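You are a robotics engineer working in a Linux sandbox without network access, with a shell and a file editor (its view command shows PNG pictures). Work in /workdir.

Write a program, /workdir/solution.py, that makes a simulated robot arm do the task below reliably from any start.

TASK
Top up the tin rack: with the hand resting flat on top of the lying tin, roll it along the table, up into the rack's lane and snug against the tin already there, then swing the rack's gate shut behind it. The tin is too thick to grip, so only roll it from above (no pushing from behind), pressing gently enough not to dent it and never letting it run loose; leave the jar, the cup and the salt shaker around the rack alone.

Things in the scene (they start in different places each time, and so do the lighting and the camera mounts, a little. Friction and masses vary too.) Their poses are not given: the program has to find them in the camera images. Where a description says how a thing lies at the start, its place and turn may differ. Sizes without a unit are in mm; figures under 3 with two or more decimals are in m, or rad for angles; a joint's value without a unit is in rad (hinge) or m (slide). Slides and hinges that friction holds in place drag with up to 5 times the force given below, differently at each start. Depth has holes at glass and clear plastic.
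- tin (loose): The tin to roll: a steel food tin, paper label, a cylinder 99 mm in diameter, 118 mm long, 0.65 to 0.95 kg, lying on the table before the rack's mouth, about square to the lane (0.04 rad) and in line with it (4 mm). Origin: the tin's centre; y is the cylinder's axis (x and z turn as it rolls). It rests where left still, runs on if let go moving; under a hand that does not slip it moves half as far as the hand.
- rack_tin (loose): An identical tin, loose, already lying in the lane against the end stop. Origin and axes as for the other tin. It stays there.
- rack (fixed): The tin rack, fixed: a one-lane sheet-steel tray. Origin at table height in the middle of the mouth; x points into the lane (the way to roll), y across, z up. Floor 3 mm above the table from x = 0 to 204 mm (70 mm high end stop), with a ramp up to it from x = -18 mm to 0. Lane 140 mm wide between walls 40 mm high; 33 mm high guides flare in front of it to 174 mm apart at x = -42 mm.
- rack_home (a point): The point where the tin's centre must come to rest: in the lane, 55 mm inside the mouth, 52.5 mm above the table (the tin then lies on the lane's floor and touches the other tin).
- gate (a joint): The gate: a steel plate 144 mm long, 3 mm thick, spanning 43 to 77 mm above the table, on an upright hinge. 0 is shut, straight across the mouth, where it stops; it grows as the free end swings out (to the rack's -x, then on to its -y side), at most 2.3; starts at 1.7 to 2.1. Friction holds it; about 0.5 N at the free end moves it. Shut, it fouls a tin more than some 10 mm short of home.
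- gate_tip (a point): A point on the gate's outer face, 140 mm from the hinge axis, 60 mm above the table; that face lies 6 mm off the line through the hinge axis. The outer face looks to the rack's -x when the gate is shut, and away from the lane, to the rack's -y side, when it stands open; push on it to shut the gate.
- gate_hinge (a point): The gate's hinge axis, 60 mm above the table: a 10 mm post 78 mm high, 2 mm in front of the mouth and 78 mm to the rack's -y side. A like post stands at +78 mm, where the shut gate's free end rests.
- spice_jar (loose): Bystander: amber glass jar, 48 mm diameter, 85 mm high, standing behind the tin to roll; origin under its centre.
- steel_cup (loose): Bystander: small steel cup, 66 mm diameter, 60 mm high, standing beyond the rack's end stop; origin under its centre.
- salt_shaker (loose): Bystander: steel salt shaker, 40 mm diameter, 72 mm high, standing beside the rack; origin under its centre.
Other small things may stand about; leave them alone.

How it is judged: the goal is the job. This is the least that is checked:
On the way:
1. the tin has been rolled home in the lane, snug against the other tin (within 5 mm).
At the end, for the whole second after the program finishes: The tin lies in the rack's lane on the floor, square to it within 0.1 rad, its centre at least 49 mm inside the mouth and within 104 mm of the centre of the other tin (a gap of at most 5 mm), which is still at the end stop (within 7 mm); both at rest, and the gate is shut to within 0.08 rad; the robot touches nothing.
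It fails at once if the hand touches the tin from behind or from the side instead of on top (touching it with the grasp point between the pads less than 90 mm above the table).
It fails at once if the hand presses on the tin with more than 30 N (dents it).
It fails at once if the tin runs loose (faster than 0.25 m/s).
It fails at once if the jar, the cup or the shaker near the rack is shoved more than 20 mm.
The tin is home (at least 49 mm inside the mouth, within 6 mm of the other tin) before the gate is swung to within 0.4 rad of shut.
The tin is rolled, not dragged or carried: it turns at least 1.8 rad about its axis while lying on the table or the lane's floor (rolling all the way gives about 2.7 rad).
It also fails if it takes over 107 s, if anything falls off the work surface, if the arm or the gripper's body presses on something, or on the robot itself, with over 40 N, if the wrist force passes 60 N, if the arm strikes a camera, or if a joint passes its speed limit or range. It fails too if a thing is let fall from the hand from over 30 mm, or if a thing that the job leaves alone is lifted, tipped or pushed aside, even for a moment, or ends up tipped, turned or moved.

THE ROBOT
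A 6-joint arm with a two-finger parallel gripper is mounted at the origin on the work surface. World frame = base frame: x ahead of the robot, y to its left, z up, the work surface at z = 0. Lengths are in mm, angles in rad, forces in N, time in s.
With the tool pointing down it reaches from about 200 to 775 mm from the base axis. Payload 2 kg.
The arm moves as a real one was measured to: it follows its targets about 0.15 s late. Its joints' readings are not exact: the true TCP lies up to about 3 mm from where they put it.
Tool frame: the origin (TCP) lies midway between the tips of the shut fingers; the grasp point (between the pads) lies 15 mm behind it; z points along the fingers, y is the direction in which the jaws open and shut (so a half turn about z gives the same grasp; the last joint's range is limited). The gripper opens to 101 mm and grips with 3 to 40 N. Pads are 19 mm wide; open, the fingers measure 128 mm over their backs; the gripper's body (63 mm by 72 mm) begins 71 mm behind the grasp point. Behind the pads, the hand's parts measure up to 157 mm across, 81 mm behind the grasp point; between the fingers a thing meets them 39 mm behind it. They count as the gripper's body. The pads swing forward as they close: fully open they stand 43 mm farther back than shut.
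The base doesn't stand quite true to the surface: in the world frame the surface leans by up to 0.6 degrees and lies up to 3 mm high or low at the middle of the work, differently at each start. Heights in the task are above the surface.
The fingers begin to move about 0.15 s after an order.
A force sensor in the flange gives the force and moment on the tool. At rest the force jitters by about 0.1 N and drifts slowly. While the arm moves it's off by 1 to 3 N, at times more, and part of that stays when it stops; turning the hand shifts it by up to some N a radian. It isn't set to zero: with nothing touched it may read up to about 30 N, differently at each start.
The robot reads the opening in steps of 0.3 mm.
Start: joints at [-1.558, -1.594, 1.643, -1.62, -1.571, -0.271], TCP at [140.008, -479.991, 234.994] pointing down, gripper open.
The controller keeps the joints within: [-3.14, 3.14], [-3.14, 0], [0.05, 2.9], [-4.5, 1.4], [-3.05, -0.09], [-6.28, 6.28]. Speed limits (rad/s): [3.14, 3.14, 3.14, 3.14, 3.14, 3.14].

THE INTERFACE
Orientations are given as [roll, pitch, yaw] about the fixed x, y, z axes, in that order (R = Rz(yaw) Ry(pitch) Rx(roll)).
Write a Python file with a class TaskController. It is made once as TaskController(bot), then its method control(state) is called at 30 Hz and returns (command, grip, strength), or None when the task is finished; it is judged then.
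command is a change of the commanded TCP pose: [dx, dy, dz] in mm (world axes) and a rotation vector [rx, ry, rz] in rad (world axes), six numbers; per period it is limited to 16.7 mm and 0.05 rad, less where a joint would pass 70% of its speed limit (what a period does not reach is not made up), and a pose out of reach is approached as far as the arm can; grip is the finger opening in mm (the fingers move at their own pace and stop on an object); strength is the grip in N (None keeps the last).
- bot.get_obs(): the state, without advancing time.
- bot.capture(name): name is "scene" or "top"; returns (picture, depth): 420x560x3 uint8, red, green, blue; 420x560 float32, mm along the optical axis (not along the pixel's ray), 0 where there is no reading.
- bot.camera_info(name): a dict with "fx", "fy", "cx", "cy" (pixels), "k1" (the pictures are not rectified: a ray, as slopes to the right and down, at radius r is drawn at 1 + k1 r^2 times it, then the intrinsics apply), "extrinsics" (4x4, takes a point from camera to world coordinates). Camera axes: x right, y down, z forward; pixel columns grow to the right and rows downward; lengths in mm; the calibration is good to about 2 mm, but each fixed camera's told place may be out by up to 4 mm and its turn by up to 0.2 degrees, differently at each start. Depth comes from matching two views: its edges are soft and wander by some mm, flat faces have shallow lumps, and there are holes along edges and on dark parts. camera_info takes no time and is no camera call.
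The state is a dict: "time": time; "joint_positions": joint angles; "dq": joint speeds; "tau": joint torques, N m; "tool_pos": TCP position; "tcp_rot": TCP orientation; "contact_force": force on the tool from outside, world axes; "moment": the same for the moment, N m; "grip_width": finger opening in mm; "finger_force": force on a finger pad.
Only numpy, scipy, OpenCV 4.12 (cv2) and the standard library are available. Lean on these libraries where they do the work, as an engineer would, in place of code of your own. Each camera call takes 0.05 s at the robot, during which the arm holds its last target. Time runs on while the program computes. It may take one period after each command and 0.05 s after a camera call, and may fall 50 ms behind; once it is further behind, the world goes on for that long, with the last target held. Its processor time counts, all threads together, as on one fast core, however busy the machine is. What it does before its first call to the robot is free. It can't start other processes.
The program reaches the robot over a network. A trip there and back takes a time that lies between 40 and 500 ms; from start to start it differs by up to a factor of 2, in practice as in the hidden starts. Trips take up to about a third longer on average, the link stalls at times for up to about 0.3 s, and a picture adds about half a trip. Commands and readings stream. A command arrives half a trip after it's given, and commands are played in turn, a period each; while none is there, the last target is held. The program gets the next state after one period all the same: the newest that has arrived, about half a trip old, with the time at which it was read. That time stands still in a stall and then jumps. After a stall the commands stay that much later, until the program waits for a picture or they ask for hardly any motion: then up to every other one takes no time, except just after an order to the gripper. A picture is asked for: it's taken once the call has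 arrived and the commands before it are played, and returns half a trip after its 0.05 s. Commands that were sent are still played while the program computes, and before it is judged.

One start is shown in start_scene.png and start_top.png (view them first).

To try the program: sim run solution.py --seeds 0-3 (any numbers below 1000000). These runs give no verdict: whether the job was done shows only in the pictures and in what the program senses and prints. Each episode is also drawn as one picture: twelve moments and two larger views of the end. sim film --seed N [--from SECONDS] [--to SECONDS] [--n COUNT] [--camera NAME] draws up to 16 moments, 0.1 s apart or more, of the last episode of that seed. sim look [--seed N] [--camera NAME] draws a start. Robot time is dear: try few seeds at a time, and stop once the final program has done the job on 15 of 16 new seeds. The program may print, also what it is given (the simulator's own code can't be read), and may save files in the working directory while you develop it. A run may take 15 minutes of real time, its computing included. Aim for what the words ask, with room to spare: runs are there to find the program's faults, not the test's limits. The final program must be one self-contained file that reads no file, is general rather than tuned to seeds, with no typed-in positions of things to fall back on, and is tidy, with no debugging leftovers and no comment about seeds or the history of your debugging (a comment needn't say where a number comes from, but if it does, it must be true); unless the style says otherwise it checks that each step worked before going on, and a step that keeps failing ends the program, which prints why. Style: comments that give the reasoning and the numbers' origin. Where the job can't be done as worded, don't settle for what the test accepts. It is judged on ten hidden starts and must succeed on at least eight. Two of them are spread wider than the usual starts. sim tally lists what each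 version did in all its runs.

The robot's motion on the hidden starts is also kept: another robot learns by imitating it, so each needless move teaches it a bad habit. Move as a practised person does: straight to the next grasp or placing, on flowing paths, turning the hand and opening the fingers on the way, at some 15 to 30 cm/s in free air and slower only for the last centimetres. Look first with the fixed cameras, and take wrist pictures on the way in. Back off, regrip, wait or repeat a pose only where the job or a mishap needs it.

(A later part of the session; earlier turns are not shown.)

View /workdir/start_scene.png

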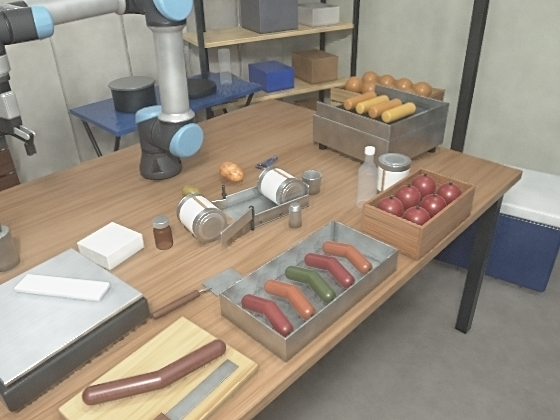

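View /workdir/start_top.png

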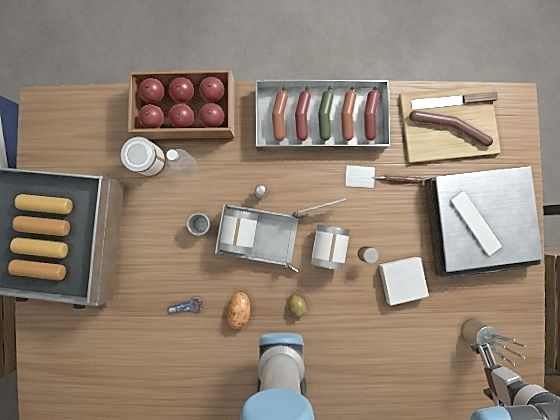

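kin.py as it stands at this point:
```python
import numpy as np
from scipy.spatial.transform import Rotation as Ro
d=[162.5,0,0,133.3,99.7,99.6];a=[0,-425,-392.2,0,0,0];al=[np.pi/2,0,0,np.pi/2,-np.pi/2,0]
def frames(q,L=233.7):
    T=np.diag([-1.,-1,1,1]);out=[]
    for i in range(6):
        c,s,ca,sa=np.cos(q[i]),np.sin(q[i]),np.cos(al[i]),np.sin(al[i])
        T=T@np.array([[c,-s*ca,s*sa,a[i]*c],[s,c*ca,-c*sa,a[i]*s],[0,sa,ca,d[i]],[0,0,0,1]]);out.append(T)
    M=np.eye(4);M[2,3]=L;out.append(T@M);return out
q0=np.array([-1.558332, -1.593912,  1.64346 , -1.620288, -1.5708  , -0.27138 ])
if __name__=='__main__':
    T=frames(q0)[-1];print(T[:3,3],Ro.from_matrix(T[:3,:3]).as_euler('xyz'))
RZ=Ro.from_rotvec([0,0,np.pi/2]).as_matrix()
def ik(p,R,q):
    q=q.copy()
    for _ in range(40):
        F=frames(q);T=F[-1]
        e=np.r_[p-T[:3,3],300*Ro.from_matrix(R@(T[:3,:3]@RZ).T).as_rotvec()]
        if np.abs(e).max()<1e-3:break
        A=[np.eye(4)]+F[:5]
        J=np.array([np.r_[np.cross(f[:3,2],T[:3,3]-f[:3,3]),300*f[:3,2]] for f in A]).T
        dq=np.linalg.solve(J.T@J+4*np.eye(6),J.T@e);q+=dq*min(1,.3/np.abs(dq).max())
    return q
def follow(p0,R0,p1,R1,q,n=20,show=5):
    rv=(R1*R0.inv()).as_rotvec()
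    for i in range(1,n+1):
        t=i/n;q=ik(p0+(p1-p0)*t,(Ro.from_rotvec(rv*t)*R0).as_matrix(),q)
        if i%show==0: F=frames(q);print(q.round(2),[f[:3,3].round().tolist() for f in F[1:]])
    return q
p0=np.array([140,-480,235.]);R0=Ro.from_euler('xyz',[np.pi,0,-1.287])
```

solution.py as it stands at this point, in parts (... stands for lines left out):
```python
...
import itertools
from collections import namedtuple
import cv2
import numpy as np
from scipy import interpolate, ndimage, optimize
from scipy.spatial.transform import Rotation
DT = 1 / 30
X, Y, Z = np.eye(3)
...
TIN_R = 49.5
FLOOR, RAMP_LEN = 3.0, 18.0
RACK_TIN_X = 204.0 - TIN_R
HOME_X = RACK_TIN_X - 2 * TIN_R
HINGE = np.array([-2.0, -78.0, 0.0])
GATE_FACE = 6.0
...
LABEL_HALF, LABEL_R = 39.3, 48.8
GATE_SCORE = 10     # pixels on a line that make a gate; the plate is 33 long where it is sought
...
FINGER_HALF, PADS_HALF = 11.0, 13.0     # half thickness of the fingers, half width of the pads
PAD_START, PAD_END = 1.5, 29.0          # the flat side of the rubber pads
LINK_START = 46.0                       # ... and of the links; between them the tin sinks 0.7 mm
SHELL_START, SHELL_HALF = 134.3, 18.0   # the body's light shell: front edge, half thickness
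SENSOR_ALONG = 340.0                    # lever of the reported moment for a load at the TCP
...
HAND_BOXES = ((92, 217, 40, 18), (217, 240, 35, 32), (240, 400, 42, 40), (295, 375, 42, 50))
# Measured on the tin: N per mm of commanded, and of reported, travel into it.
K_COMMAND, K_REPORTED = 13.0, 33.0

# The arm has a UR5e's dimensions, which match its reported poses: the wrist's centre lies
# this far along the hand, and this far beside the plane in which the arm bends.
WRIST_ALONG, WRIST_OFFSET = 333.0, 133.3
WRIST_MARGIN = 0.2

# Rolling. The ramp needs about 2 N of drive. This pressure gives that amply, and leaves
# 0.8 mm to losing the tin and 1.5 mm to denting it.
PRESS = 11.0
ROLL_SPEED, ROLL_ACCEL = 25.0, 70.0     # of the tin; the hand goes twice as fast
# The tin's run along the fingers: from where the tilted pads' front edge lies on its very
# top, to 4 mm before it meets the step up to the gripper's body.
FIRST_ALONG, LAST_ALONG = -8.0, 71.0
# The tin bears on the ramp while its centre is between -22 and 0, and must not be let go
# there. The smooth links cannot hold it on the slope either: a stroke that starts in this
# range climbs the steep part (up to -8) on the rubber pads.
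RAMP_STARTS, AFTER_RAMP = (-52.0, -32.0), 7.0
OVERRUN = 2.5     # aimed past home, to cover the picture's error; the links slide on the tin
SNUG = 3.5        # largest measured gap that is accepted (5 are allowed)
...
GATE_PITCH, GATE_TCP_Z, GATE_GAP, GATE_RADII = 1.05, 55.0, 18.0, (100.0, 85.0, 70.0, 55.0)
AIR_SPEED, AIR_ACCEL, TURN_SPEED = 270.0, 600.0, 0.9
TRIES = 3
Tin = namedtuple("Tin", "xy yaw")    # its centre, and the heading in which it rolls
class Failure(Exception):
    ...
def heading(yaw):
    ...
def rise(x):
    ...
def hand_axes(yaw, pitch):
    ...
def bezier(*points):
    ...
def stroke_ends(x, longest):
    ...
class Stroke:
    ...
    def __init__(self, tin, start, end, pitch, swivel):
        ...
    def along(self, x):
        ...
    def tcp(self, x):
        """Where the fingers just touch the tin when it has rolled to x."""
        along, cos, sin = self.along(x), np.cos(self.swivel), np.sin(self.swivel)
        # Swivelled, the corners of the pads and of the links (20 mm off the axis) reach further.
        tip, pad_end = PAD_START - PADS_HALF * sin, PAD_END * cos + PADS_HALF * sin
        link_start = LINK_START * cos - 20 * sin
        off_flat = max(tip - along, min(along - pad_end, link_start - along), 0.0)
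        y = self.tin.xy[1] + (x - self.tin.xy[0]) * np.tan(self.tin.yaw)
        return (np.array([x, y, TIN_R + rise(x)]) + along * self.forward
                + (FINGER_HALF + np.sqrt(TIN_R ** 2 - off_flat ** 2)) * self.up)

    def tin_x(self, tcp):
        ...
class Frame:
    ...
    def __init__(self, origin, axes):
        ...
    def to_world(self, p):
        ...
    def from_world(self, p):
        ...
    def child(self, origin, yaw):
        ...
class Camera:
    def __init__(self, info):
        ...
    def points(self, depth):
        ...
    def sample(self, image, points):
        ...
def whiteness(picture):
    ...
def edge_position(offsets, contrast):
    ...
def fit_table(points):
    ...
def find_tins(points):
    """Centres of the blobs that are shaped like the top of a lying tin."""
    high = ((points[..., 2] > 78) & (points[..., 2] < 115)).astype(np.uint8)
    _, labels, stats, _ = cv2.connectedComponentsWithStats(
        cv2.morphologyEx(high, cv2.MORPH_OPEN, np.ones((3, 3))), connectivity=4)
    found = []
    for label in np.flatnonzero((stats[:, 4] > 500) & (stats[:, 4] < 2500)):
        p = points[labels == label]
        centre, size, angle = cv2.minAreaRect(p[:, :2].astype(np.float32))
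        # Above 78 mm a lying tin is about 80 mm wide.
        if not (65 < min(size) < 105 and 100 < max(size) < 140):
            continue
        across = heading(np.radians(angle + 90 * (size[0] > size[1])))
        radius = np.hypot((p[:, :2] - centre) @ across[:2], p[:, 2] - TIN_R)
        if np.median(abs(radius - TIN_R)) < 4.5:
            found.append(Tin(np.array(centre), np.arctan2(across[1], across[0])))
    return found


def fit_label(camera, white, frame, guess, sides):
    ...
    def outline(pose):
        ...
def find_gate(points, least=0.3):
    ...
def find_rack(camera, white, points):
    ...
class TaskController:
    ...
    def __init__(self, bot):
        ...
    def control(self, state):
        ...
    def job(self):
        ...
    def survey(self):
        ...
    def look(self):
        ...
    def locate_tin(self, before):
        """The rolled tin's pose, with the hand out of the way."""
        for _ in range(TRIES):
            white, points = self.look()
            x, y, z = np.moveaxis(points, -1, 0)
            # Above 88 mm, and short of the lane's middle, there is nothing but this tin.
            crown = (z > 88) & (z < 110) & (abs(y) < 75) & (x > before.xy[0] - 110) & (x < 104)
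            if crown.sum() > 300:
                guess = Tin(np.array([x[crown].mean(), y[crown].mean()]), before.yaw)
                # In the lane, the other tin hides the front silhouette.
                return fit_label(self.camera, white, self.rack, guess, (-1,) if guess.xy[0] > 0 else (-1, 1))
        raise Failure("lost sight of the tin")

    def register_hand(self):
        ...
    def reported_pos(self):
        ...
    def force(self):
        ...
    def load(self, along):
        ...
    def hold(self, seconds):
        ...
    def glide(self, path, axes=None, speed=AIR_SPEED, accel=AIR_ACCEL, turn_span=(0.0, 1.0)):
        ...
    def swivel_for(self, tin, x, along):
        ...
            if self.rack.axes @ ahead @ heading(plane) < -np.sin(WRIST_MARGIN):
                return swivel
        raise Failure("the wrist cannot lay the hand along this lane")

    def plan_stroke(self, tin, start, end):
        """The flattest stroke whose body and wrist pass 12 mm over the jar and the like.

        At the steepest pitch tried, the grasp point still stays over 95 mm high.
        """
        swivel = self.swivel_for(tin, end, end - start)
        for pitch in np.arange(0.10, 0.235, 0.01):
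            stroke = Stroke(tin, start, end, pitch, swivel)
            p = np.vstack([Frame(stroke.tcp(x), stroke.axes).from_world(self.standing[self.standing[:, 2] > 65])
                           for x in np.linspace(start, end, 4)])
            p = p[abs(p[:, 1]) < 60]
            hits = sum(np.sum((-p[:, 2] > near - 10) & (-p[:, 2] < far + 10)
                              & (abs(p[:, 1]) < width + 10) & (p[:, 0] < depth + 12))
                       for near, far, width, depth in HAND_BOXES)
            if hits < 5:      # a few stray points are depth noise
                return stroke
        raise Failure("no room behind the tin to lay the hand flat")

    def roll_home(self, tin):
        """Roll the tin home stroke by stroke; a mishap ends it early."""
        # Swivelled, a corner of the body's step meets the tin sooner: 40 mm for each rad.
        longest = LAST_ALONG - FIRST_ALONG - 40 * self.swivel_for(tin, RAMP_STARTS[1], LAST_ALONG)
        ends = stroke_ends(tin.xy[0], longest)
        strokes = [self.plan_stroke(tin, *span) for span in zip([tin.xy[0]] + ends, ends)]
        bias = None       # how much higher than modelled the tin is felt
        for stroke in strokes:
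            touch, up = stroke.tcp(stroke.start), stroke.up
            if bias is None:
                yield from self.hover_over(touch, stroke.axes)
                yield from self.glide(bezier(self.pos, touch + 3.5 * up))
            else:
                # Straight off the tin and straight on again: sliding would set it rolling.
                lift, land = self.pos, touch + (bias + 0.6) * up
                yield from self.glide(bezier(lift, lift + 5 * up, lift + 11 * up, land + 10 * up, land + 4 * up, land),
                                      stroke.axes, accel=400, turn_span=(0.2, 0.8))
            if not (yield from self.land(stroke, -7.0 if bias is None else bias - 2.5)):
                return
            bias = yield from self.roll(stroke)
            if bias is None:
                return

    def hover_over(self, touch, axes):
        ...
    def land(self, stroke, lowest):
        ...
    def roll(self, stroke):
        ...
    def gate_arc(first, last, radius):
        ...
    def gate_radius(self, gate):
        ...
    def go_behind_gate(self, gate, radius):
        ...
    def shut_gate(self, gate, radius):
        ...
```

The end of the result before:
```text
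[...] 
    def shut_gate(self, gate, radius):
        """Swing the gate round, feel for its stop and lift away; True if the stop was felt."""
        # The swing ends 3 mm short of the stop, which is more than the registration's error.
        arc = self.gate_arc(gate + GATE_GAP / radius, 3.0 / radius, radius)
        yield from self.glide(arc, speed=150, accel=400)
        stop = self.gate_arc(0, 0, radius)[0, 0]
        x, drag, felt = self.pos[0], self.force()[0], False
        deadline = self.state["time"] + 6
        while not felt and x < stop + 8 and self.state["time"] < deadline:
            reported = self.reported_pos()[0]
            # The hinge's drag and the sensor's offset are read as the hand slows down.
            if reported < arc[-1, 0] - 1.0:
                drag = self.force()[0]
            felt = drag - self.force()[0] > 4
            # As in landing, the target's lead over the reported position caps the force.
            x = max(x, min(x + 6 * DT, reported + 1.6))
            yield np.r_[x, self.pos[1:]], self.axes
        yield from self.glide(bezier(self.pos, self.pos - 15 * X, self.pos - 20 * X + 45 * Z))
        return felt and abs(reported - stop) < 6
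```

```bash
cd /workdir; python3 - <<'E'
s=open('solution.py').read()
def rep(a,b):
    global s
    assert a in s,a;s=s.replace(a,b)
rep("""        # Swivelled, the corners of the pads and of the links (20 mm off the axis) reach further.
        tip, pad_end = PAD_START - PADS_HALF * sin, PAD_END * cos + PADS_HALF * sin
        link_start = LINK_START * cos - 20 * sin
        off_flat = max(tip - along, min(along - pad_end, link_start - along), 0.0)
""","""        # Swivelled, the pads' corners reach further both ways.
        pad_start, pad_end = PAD_START - PADS_HALF * sin, PAD_END * cos + PADS_HALF * sin
        off_flat = max(pad_start - along, min(along - pad_end, LINK_START - along), 0.0)
""")
rep("""            # Above 88 mm, and short of the lane's middle, there is nothing but this tin.
            crown = (z > 88) & (z < 110) & (abs(y) < 75) & (x > before.xy[0] - 110) & (x < 104)
            if crown.sum() > 300:
""","""            # Above 88 mm, and short of the lane's middle, this tin is the one big thing.
            blobs, _ = ndimage.label((z > 88) & (z < 110) & (abs(y) < 75) & (x > before.xy[0] - 110) & (x < 104))
            sizes = np.bincount(blobs.ravel(), minlength=2)[1:]
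            if sizes.max() > 300:
                crown = blobs == sizes.argmax() + 1
""")
rep("""from where the tilted pads' front edge lies on its very
# top, to 4 mm""","""from where the tilted pads' front edge lies about on
# its top, to 4 mm""")
rep("still stays over 95 mm high.","is still about 95 mm high (90 are needed).")
rep("""            p = np.vstack([Frame(stroke.tcp(x), stroke.axes).from_world(self.standing[self.standing[:, 2] > 65])
                           for x in np.linspace(start, end, 4)])
""","""            p = np.vstack([Frame(stroke.tcp(x), stroke.axes).from_world(tall) for x in np.linspace(start, end, 4)])
""")
rep("        swivel = self.swivel_for(tin, end, end - start)\n","        swivel = self.swivel_for(tin, end, end - start)\n        tall = self.standing[self.standing[:, 2] > 65]\n")
rep("""                yield from self.glide(bezier(lift, lift + 5 * up, lift + 11 * up, land + 10 * up, land + 4 * up, land),
                                      stroke.axes, accel=400, turn_span=(0.2, 0.8))
""","""                path = bezier(lift, lift + 5 * up, lift + 11 * up, land + 10 * up, land + 4 * up, land)
                yield from self.glide(path, stroke.axes, accel=400, turn_span=(0.2, 0.8))
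""")
rep("""        \"\"\"Centres of the blobs""" if False else "Centres of the blobs that are shaped like the top of a lying tin.","Rough poses of the blobs that are shaped like the top of a lying tin.")
rep("WRIST_MARGIN = 0.2\n","WRIST_MARGIN = 0.2     # kept from the wrist's singularity\n")
open('solution.py','w').write(s)
E
awk 'length>120' solution.py; rm logs/*; cat solution.py devtail.py > dev.py; sim run dev.py --seeds 100-103
cat > clr.py <<'E'
import pickle,sys,numpy as np
from solution import *;import kin
for f in sys.argv[1:]:
    log,pics,I,o,ax,first=pickle.load(open(f,'rb'));cam=Camera(I);R=Frame(o,ax);W=cam.points(first[0][1]);Q=R.from_world(W)
    k=(Q[...,2]>30)&(Q[...,2]<260)&(np.hypot(W[...,0],W[...,1])>260)&~((abs(Q[...,1])<95)&(Q[...,0]>-185)&(Q[...,0]<215))&~((np.linalg.norm(Q[...,:2]-HINGE[:2],axis=-1)<155)&(Q[...,0]<10))&(np.hypot(W[...,0]-140,W[...,1]+480)>95)
    P=W[cv2.erode(k.astype(np.uint8),np.ones((2,2)))>0];out={}
    for l in log[::4]:
        T=kin.frames(l[8])[-1];p=(P-T[:3,3])@(T[:3,:3]@kin.RZ);p=p[np.linalg.norm(p,axis=1)<470]
        for a,b,w,d in ((0,28,13,11),(28,92,28,11),(92,217,40,18),(217,240,35,32),(240,395,40,40)):
            e=np.linalg.norm(np.maximum(np.c_[abs(p[:,0])-d,abs(p[:,1])-w,abs(p[:,2]+(a+b)/2)-(b-a)/2],0),axis=1)
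            ph=l[0] or ('in' if l[1]<4.5 else 'move')
            if len(e): out[ph]=min(out.get(ph,(1e9,)),(round(float(np.sort(e)[2])),round(l[1],1),a))
    L=[l[4] for l in log if l[0]=='roll' and l[6]>5 and l[4]!=0]
    print(f,out,'load',np.percentile(L,[0,50,100]).round(1))
E
python3 clr.py logs/*
```

```text
seed 100: ran (25.1 s, 0.11 s of it while the program computed)
  peaks (forces smoothed over 0.04 s; joint_speed as a share of its limit): {'wrist_N': 15.11, 'joint_speed': 0.35}
  printed:
    tin [-76.7   1.1] yaw 0.032 gate 2.09 rack [525.  20.  -3.] -0.25
    shift [7.1 0.2 1.2]
      -77>-32 swivel 0.00 touch bias 0.46
      roll 5.8-8.0 bias 0.26 load 0.0..12.1 pitch 0.16
      -32>7 swivel 0.00 touch bias 0.54
      roll 9.6-11.6 bias 0.29 load 0.0..12.7 pitch 0.13
      7>56 swivel 0.00 touch bias 0.39
      roll 13.1-16.0 bias 0.18 load 0.0..13.8 pitch 0.14
    tin now [55.8  5.2] 0.006
      gate 17.9-22.6 True
       deepest 0.8 r 100.0
    Done: tin home (gap -0.3 mm), gate shut against its post.
    logs/524_19.pkl q5 -0.43 min tcp z in roll 103
seed 101: ran (27.42 s, 0.1 s of it while the program computed)
  peaks (forces smoothed over 0.04 s; joint_speed as a share of its limit): {'wrist_N': 14.16, 'joint_speed': 0.32}
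  printed:
    tin [-114.3    2.8] yaw -0.008 gate 1.84 rack [550.  29.  -3.] 0.04
    shift [ 0.5 -0.   0.1]
      -114>-43 swivel 0.00 touch bias 0.58
      roll 6.0-9.3 bias 0.45 load 0.0..11.2 pitch 0.16
      -43>7 swivel 0.00 touch bias 0.65
      roll 11.3-13.8 bias 0.61 load 0.0..12.6 pitch 0.15
      7>56 swivel 0.00 touch bias 0.64
      roll 15.5-18.4 bias 0.47 load 0.0..13.2 pitch 0.14
    tin now [56.3  1.8] 0.011
      gate 20.2-24.7 True
       deepest 1.1 r 85.0
    Done: tin home (gap -0.8 mm), gate shut against its post.
    logs/549_28.pkl q5 -0.60 min tcp z in roll 100
seed 102: ran (28.09 s)
  peaks (forces smoothed over 0.04 s; joint_speed as a share of its limit): {'wrist_N': 16.39, 'joint_speed': 0.32}
  printed:
    tin [-93.4   1.3] yaw -0.000 gate 1.74 rack [497.  64.   2.] -0.11
    shift [-1.5  0.  -4. ]
      -93>-32 swivel 0.00 touch bias 0.55
      roll 6.7-9.6 bias 0.13 load 0.0..12.1 pitch 0.16
      -32>7 swivel 0.00 touch bias 0.35
      roll 11.6-13.6 bias 0.06 load 0.0..15.6 pitch 0.14
      7>56 swivel 0.00 touch bias 0.13
      roll 15.3-18.3 bias -0.23 load 0.0..13.6 pitch 0.14
    tin now [56.   1.5] -0.001
      gate 20.1-24.9 True
       deepest -0.1 r 100.0
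    Done: tin home (gap -0.5 mm), gate shut against its post.
    logs/496_63.pkl q5 -0.49 min tcp z in roll 101
seed 103: ran (28.3 s, 0.12 s of it while the program computed)
  peaks (forces smoothed over 0.04 s; joint_speed as a share of its limit): {'wrist_N': 14.41, 'joint_speed': 0.27}
  printed:
    tin [-82.5  -1.5] yaw 0.005 gate 1.68 rack [449.   5.   1.] 0.20
    shift [-6.5 -0.  -4.3]
      -83>-32 swivel 0.00 touch bias 0.65
      roll 6.7-9.1 bias 0.65 load 0.0..10.3 pitch 0.13
      -32>7 swivel 0.00 touch bias 0.51
      roll 11.1-13.1 bias 0.40 load 0.0..11.9 pitch 0.11
      7>56 swivel 0.00 touch bias 0.43
      roll 14.8-17.8 bias 0.21 load 0.0..13.9 pitch 0.13
    tin now [55.9 -0.7] -0.001
      gate 19.6-25.2 True
       deepest 2.7 r 100.0
    Done: tin home (gap -0.4 mm), gate shut against its post.
    logs/449_5.pkl q5 -0.87 min tcp z in roll 104
seed 100 drawn, picture: /workdir/pics/film_25_100.png
seed 101 drawn, picture: /workdir/pics/film_25_101.png
seed 102 drawn, picture: /workdir/pics/film_25_102.png
seed 103 drawn, picture: /workdir/pics/film_25_103.png
4 run
logs/449_5.pkl {'in': (47, 4.1, 92), 'move': (12, 9.2, 240), 'roll': (13, 9.1, 240), 'gate': (81, 21.5, 92)} load [ 7.9 10.8 13.9]
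logs/496_63.pkl {'in': (50, 4.0, 92), 'move': (8, 9.6, 240), 'roll': (8, 9.5, 240), 'gate': (69, 21.9, 92)} load [ 8.1 10.5 15.6]
logs/524_19.pkl {'in': (40, 4.4, 92), 'move': (15, 8.2, 240), 'roll': (15, 10.8, 240), 'gate': (48, 18.3, 28)} load [10.1 10.8 12.7]
logs/549_28.pkl {'in': (38, 4.4, 92), 'move': (14, 9.4, 240), 'roll': (13, 9.3, 240), 'gate': (49, 20.5, 28)} load [ 8.9 11.2 13.2]
```

```bash
cd /workdir; sim run solution.py --seeds 2000-2007; sim look --seed 2000 --camera scene
```

```text
seed 2000: ran (24.57 s, 0.08 s of it while the program computed)
  peaks (forces smoothed over 0.04 s; joint_speed as a share of its limit): {'wrist_N': 14.21, 'joint_speed': 0.3}
  printed:
    Done: tin home (gap 0.0 mm), gate shut against its post.
seed 2001: ran (24.91 s, 0.1 s of it while the program computed)
  peaks (forces smoothed over 0.04 s; joint_speed as a share of its limit): {'wrist_N': 14.69, 'joint_speed': 0.27}
  printed:
    Done: tin home (gap -0.6 mm), gate shut against its post.
seed 2002: ran (24.83 s, 0.07 s of it while the program computed)
  peaks (forces smoothed over 0.04 s; joint_speed as a share of its limit): {'wrist_N': 17.79, 'joint_speed': 0.34}
  printed:
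    Done: tin home (gap 0.1 mm), gate shut against its post.
seed 2003: ran (25.21 s, 0.09 s of it while the program computed)
  peaks (forces smoothed over 0.04 s; joint_speed as a share of its limit): {'wrist_N': 14.07, 'joint_speed': 0.29}
  printed:
    Done: tin home (gap 0.1 mm), gate shut against its post.
seed 2004: ran (26.02 s, 0.05 s of it while the program computed)
  peaks (forces smoothed over 0.04 s; joint_speed as a share of its limit): {'wrist_N': 14.15, 'joint_speed': 0.27}
  printed:
    Done: tin home (gap -1.1 mm), gate shut against its post.
seed 2005: ran (27.08 s, 0.05 s of it while the program computed)
  peaks (forces smoothed over 0.04 s; joint_speed as a share of its limit): {'wrist_N': 14.31, 'joint_speed': 0.27}
  printed:
    Done: tin home (gap -0.4 mm), gate shut against its post.
seed 2006: ran (27.02 s, 0.05 s of it while the program computed)
  peaks (forces smoothed over 0.04 s; joint_speed as a share of its limit): {'wrist_N': 16.48, 'joint_speed': 0.34}
  printed:
    Done: tin home (gap -0.4 mm), gate shut against its post.
seed 2007: ran (25.68 s, 0.07 s of it while the program computed)
  peaks (forces smoothed over 0.04 s; joint_speed as a share of its limit): {'wrist_N': 14.21, 'joint_speed': 0.28}
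  printed:
    Done: tin home (gap -0.1 mm), gate shut against its post.
seed 2000 drawn, picture: /workdir/pics/film_33_2000.png
seed 2001 drawn, picture: /workdir/pics/film_33_2001.png
seed 2002 drawn, picture: /workdir/pics/film_33_2002.png
seed 2003 drawn, picture: /workdir/pics/film_33_2003.png
seed 2004 drawn, picture: /workdir/pics/film_33_2004.png
seed 2005 drawn, picture: /workdir/pics/film_33_2005.png
seed 2006 drawn, picture: /workdir/pics/film_33_2006.png
seed 2007 drawn, picture: /workdir/pics/film_33_2007.png
8 run
picture: /workdir/pics/look_1.png
```

```bash
cd /workdir; sim run solution.py --seeds 2008-2015 | grep -v drawn; cat > mont.py <<'E'
import cv2,glob,numpy as np,sys
T=[]
for s in range(int(sys.argv[1]),int(sys.argv[2])+1):
    im=cv2.imread(glob.glob('pics/film_*_%d.png'%s)[0]);top=im[675:,:600][160:320,170:410]
    a,b=im[:225,:300],im[450:675,900:];d=np.abs(a.astype(int)-b).max(2);m=(b*.8).astype(np.uint8);m[d>22]=(0,0,255)
    t=np.hstack([cv2.resize(top,(480,320),interpolation=cv2.INTER_CUBIC),cv2.resize(m[70:170,65:205],(448,320),interpolation=cv2.INTER_CUBIC)]);cv2.putText(t,str(s),(3,16),0,.6,(0,255,255),2);T.append(t)
cv2.imwrite(sys.argv[3],np.hstack([np.vstack(T[::2]),np.vstack(T[1::2])]))
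E
python3 mont.py 2000 2007 m1.png; python3 mont.py 2008 2015 m2.png
```

View /workdir/m1.png

View /workdir/m2.png

```text
seed 2008: ran (26.1 s, 0.1 s of it while the program computed)
  peaks (forces smoothed over 0.04 s; joint_speed as a share of its limit): {'wrist_N': 15.83, 'joint_speed': 0.3}
  printed:
    Done: tin home (gap -0.3 mm), gate shut against its post.
seed 2009: ran (25.27 s, 0.1 s of it while the program computed)
  peaks (forces smoothed over 0.04 s; joint_speed as a share of its limit): {'wrist_N': 16.07, 'joint_speed': 0.32}
  printed:
    Done: tin home (gap 0.6 mm), gate shut against its post.
seed 2010: ran (24.04 s, 0.05 s of it while the program computed)
  peaks (forces smoothed over 0.04 s; joint_speed as a share of its limit): {'wrist_N': 15.81, 'joint_speed': 0.35}
  printed:
    Done: tin home (gap -0.1 mm), gate shut against its post.
seed 2011: ran (25.44 s)
  peaks (forces smoothed over 0.04 s; joint_speed as a share of its limit): {'wrist_N': 15.22, 'joint_speed': 0.28}
  printed:
    Done: tin home (gap -0.6 mm), gate shut against its post.
seed 2012: ran (24.25 s, 0.07 s of it while the program computed)
  peaks (forces smoothed over 0.04 s; joint_speed as a share of its limit): {'wrist_N': 15.33, 'joint_speed': 0.31}
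  printed:
    Done: tin home (gap -0.1 mm), gate shut against its post.
seed 2013: ran (23.09 s, 0.05 s of it while the program computed)
  peaks (forces smoothed over 0.04 s; joint_speed as a share of its limit): {'wrist_N': 13.87, 'joint_speed': 0.26}
  printed:
    Done: tin home (gap 0.1 mm), gate shut against its post.
seed 2014: ran (23.16 s, 0.05 s of it while the program computed)
  peaks (forces smoothed over 0.04 s; joint_speed as a share of its limit): {'wrist_N': 15.96, 'joint_speed': 0.32}
  printed:
    Done: tin home (gap 0.4 mm), gate shut against its post.
seed 2015: ran (26.45 s, 0.06 s of it while the program computed)
  peaks (forces smoothed over 0.04 s; joint_speed as a share of its limit): {'wrist_N': 14.24, 'joint_speed': 0.28}
  printed:
    Done: tin home (gap -0.5 mm), gate shut against its post.
8 run
```

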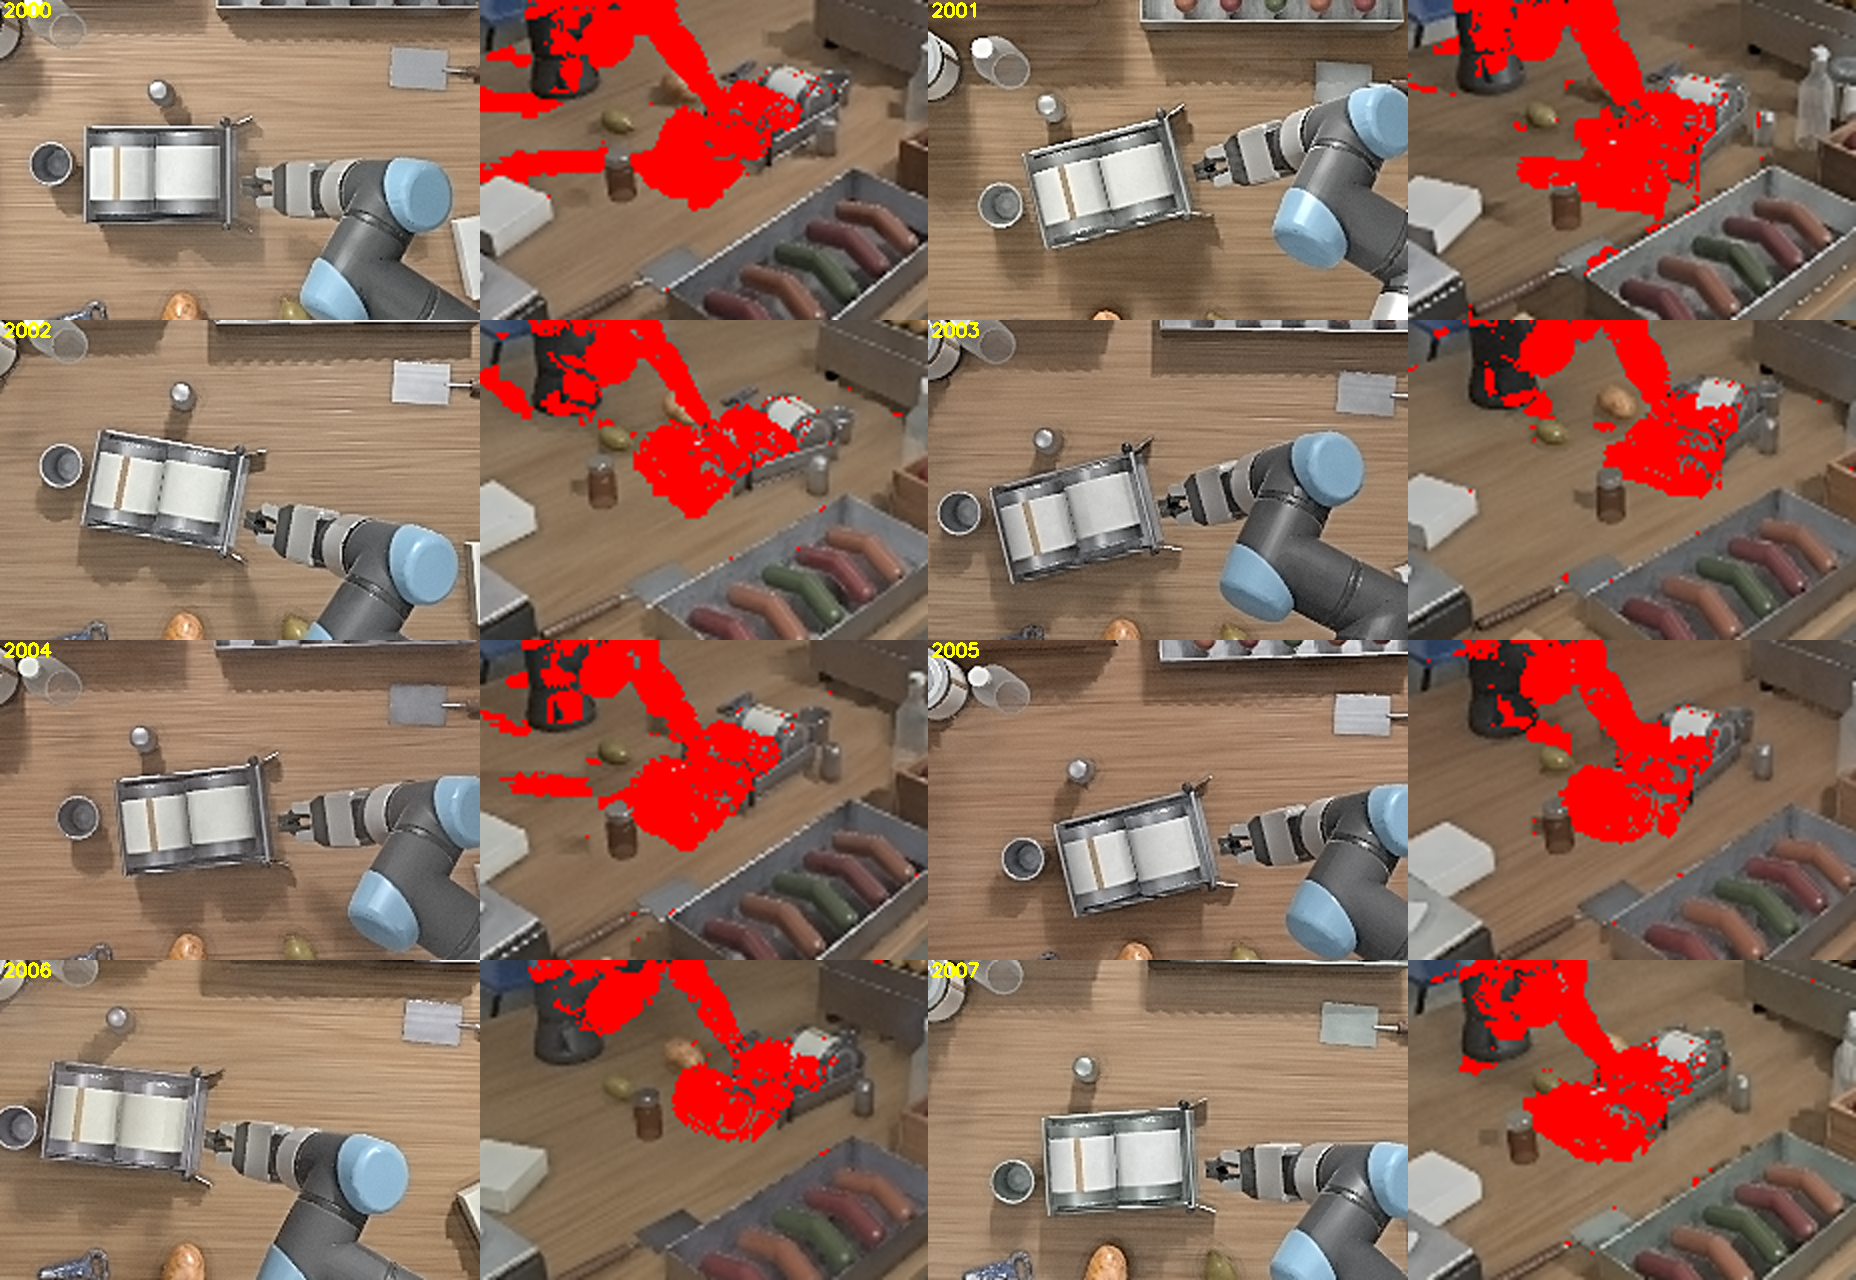

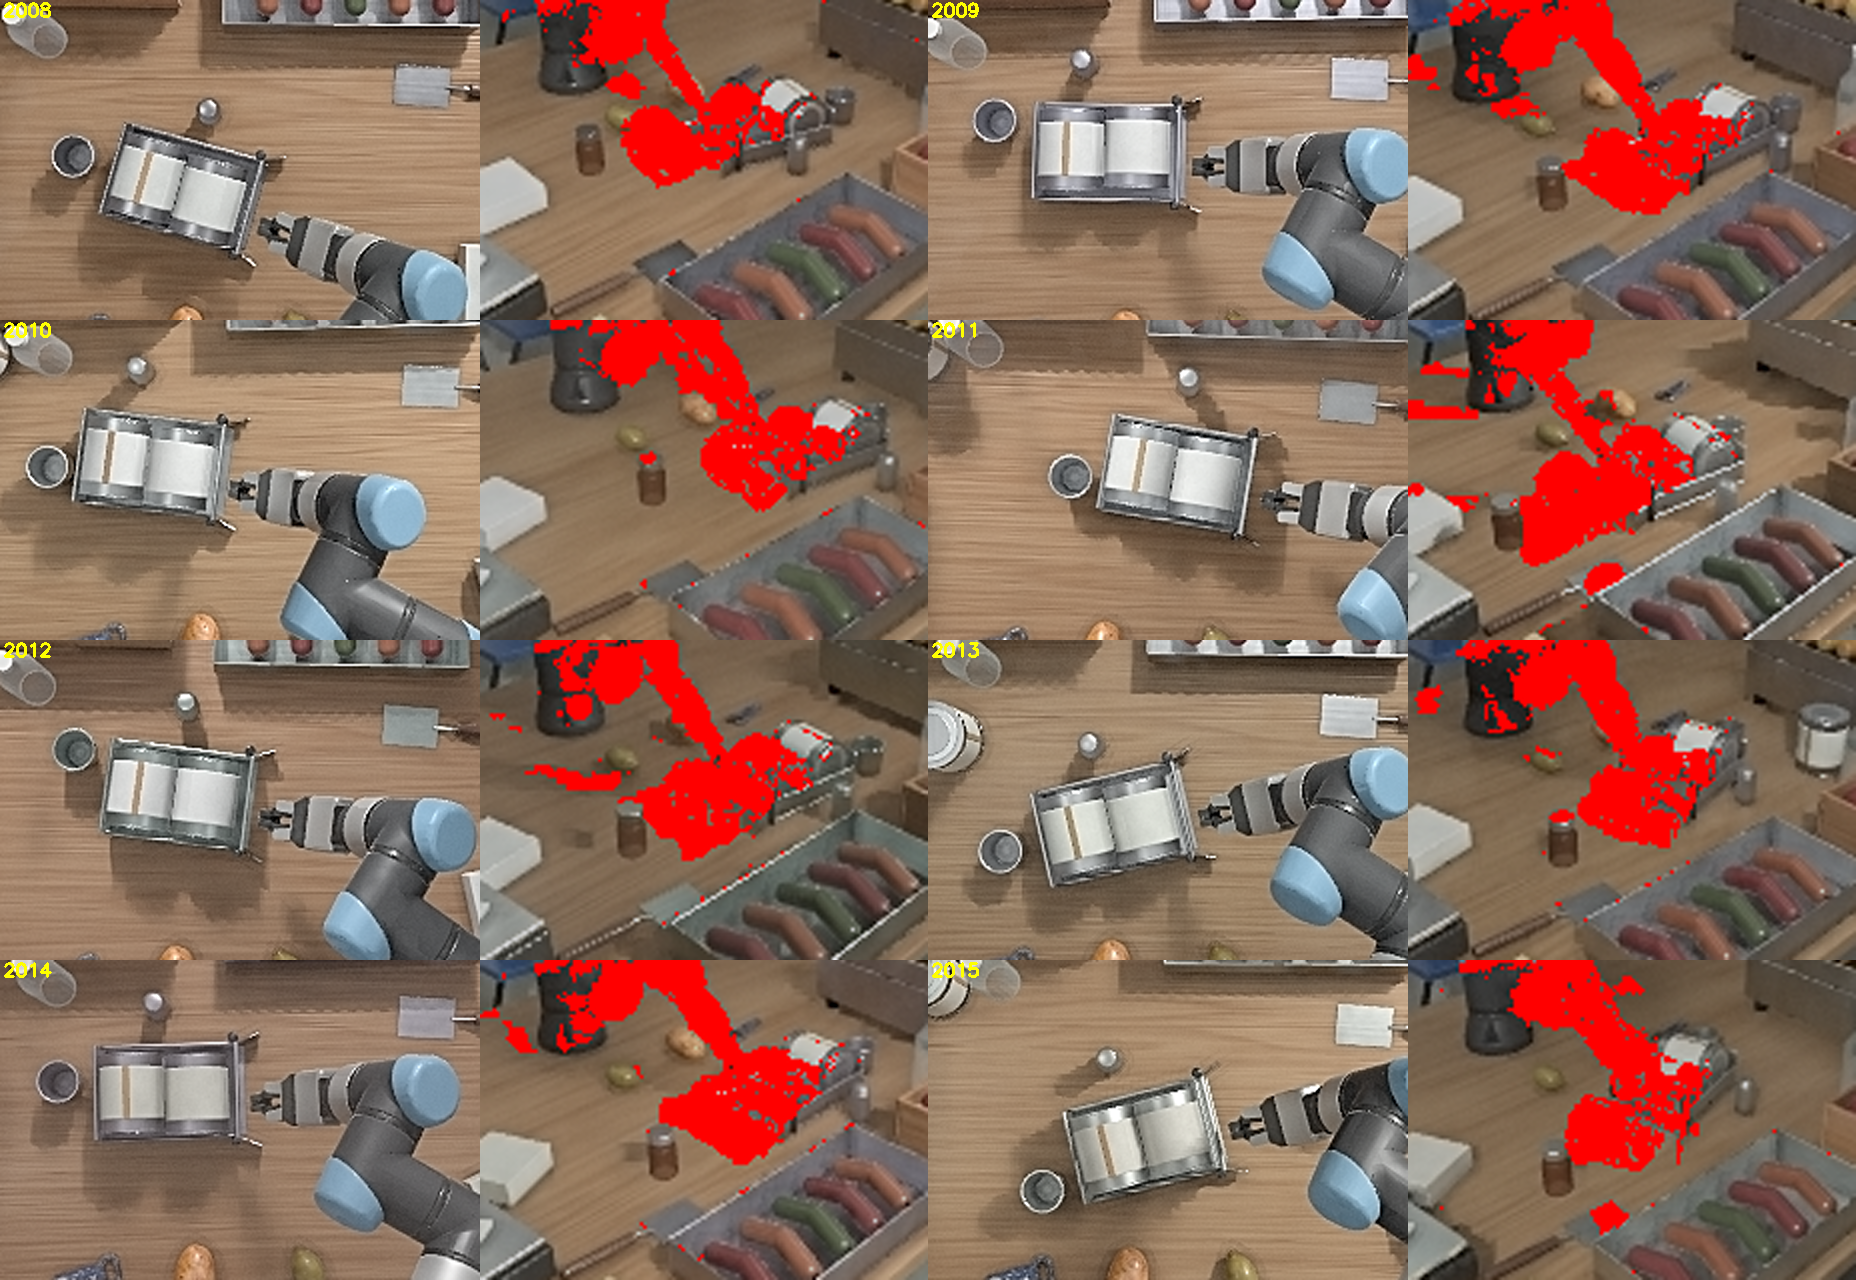

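```bash
cd /workdir; python3 - <<'E'
import cv2,glob,numpy as np
R=[]
for s in (2010,2013):
    im=cv2.imread(glob.glob('pics/film_*_%d.png'%s)[0])
    R.append(np.hstack([cv2.resize(im[225*(k//4):,300*(k%4):][85:150,85:150],(300,300),interpolation=cv2.INTER_CUBIC) for k in (0,3,4,6,8,11)]))
cv2.imwrite('o.png',np.vstack(R))
E
sim tally; grep -n -i "seed\|debug\|pickle\|open(" solution.py
```

View /workdir/o.png

```text
version 1, grab.py: 6 runs, on seeds 0-5; peak wrist force 0 N, highest fall 0 mm, largest shift of a thing to be left alone 0 mm
version 2, hand.py: 1 runs, on seeds 0; peak wrist force 49 N, highest fall 0 mm, largest shift of a thing to be left alone 0 mm
version 3, hand.py: 1 runs, on seeds 0; peak wrist force 0 N, highest fall 0 mm, largest shift of a thing to be left alone 0 mm
version 4, exp1.py: 1 runs, on seeds 2; peak wrist force 23 N, highest fall 0 mm, largest shift of a thing to be left alone 0 mm
version 5, dev.py: 6 runs, on seeds 2-7; peak wrist force 25 N, highest fall 0 mm, largest shift of a thing to be left alone 19 mm
version 6, dev.py: 3 runs, on seeds 3-5; peak wrist force 19 N, highest fall 0 mm, largest shift of a thing to be left alone 0 mm
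version 7, dev2.py: 1 runs, on seeds 4; peak wrist force 16 N, highest fall 0 mm, largest shift of a thing to be left alone 0 mm
version 8, dev.py: 2 runs, on seeds 0-1; peak wrist force 14 N, highest fall 0 mm, largest shift of a thing to be left alone 0 mm
version 9, dev.py: 4 runs, on seeds 100-103; peak wrist force 16 N, highest fall 0 mm, largest shift of a thing to be left alone 0 mm
version 10, solution.py as it stands: 16 runs, on seeds 2000-2015; peak wrist force 18 N, highest fall 0 mm, largest shift of a thing to be left alone 0 mm
```

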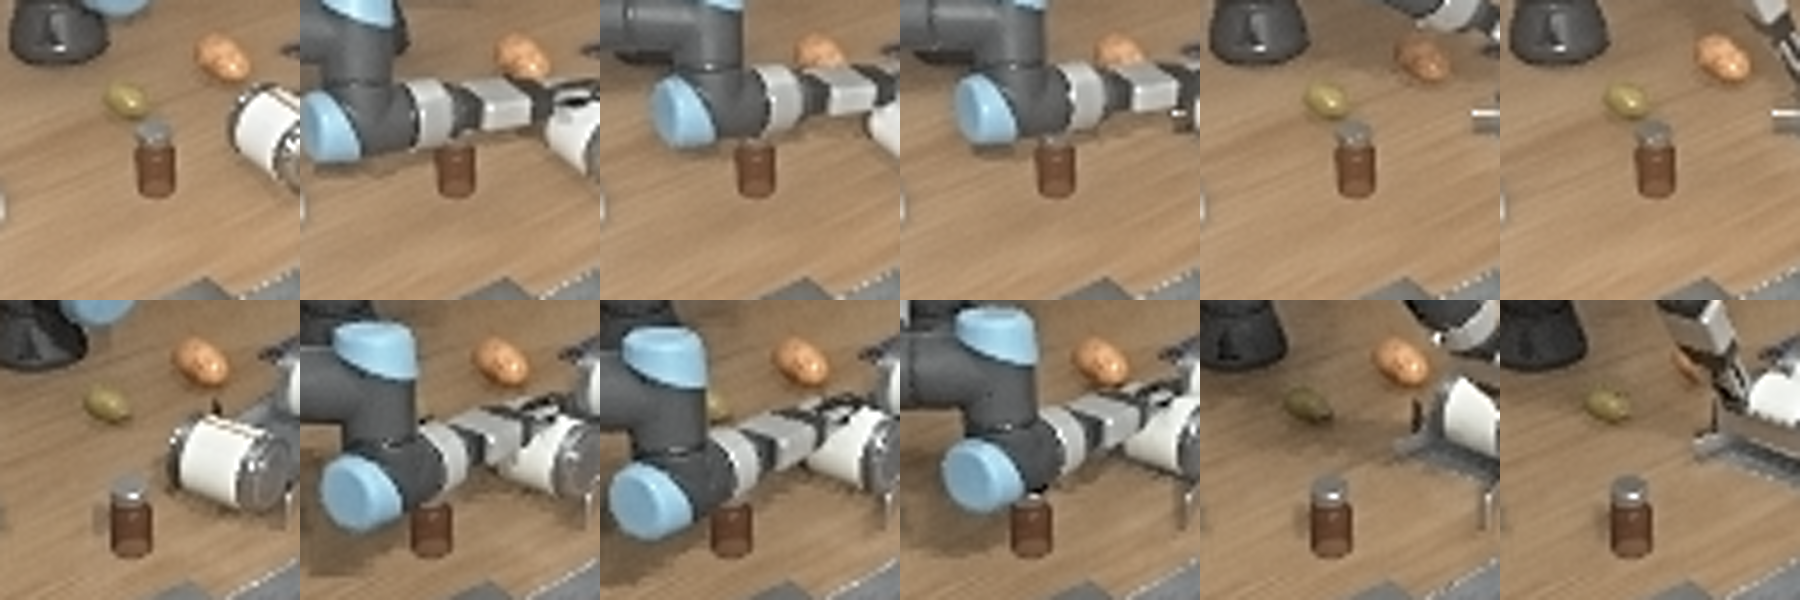

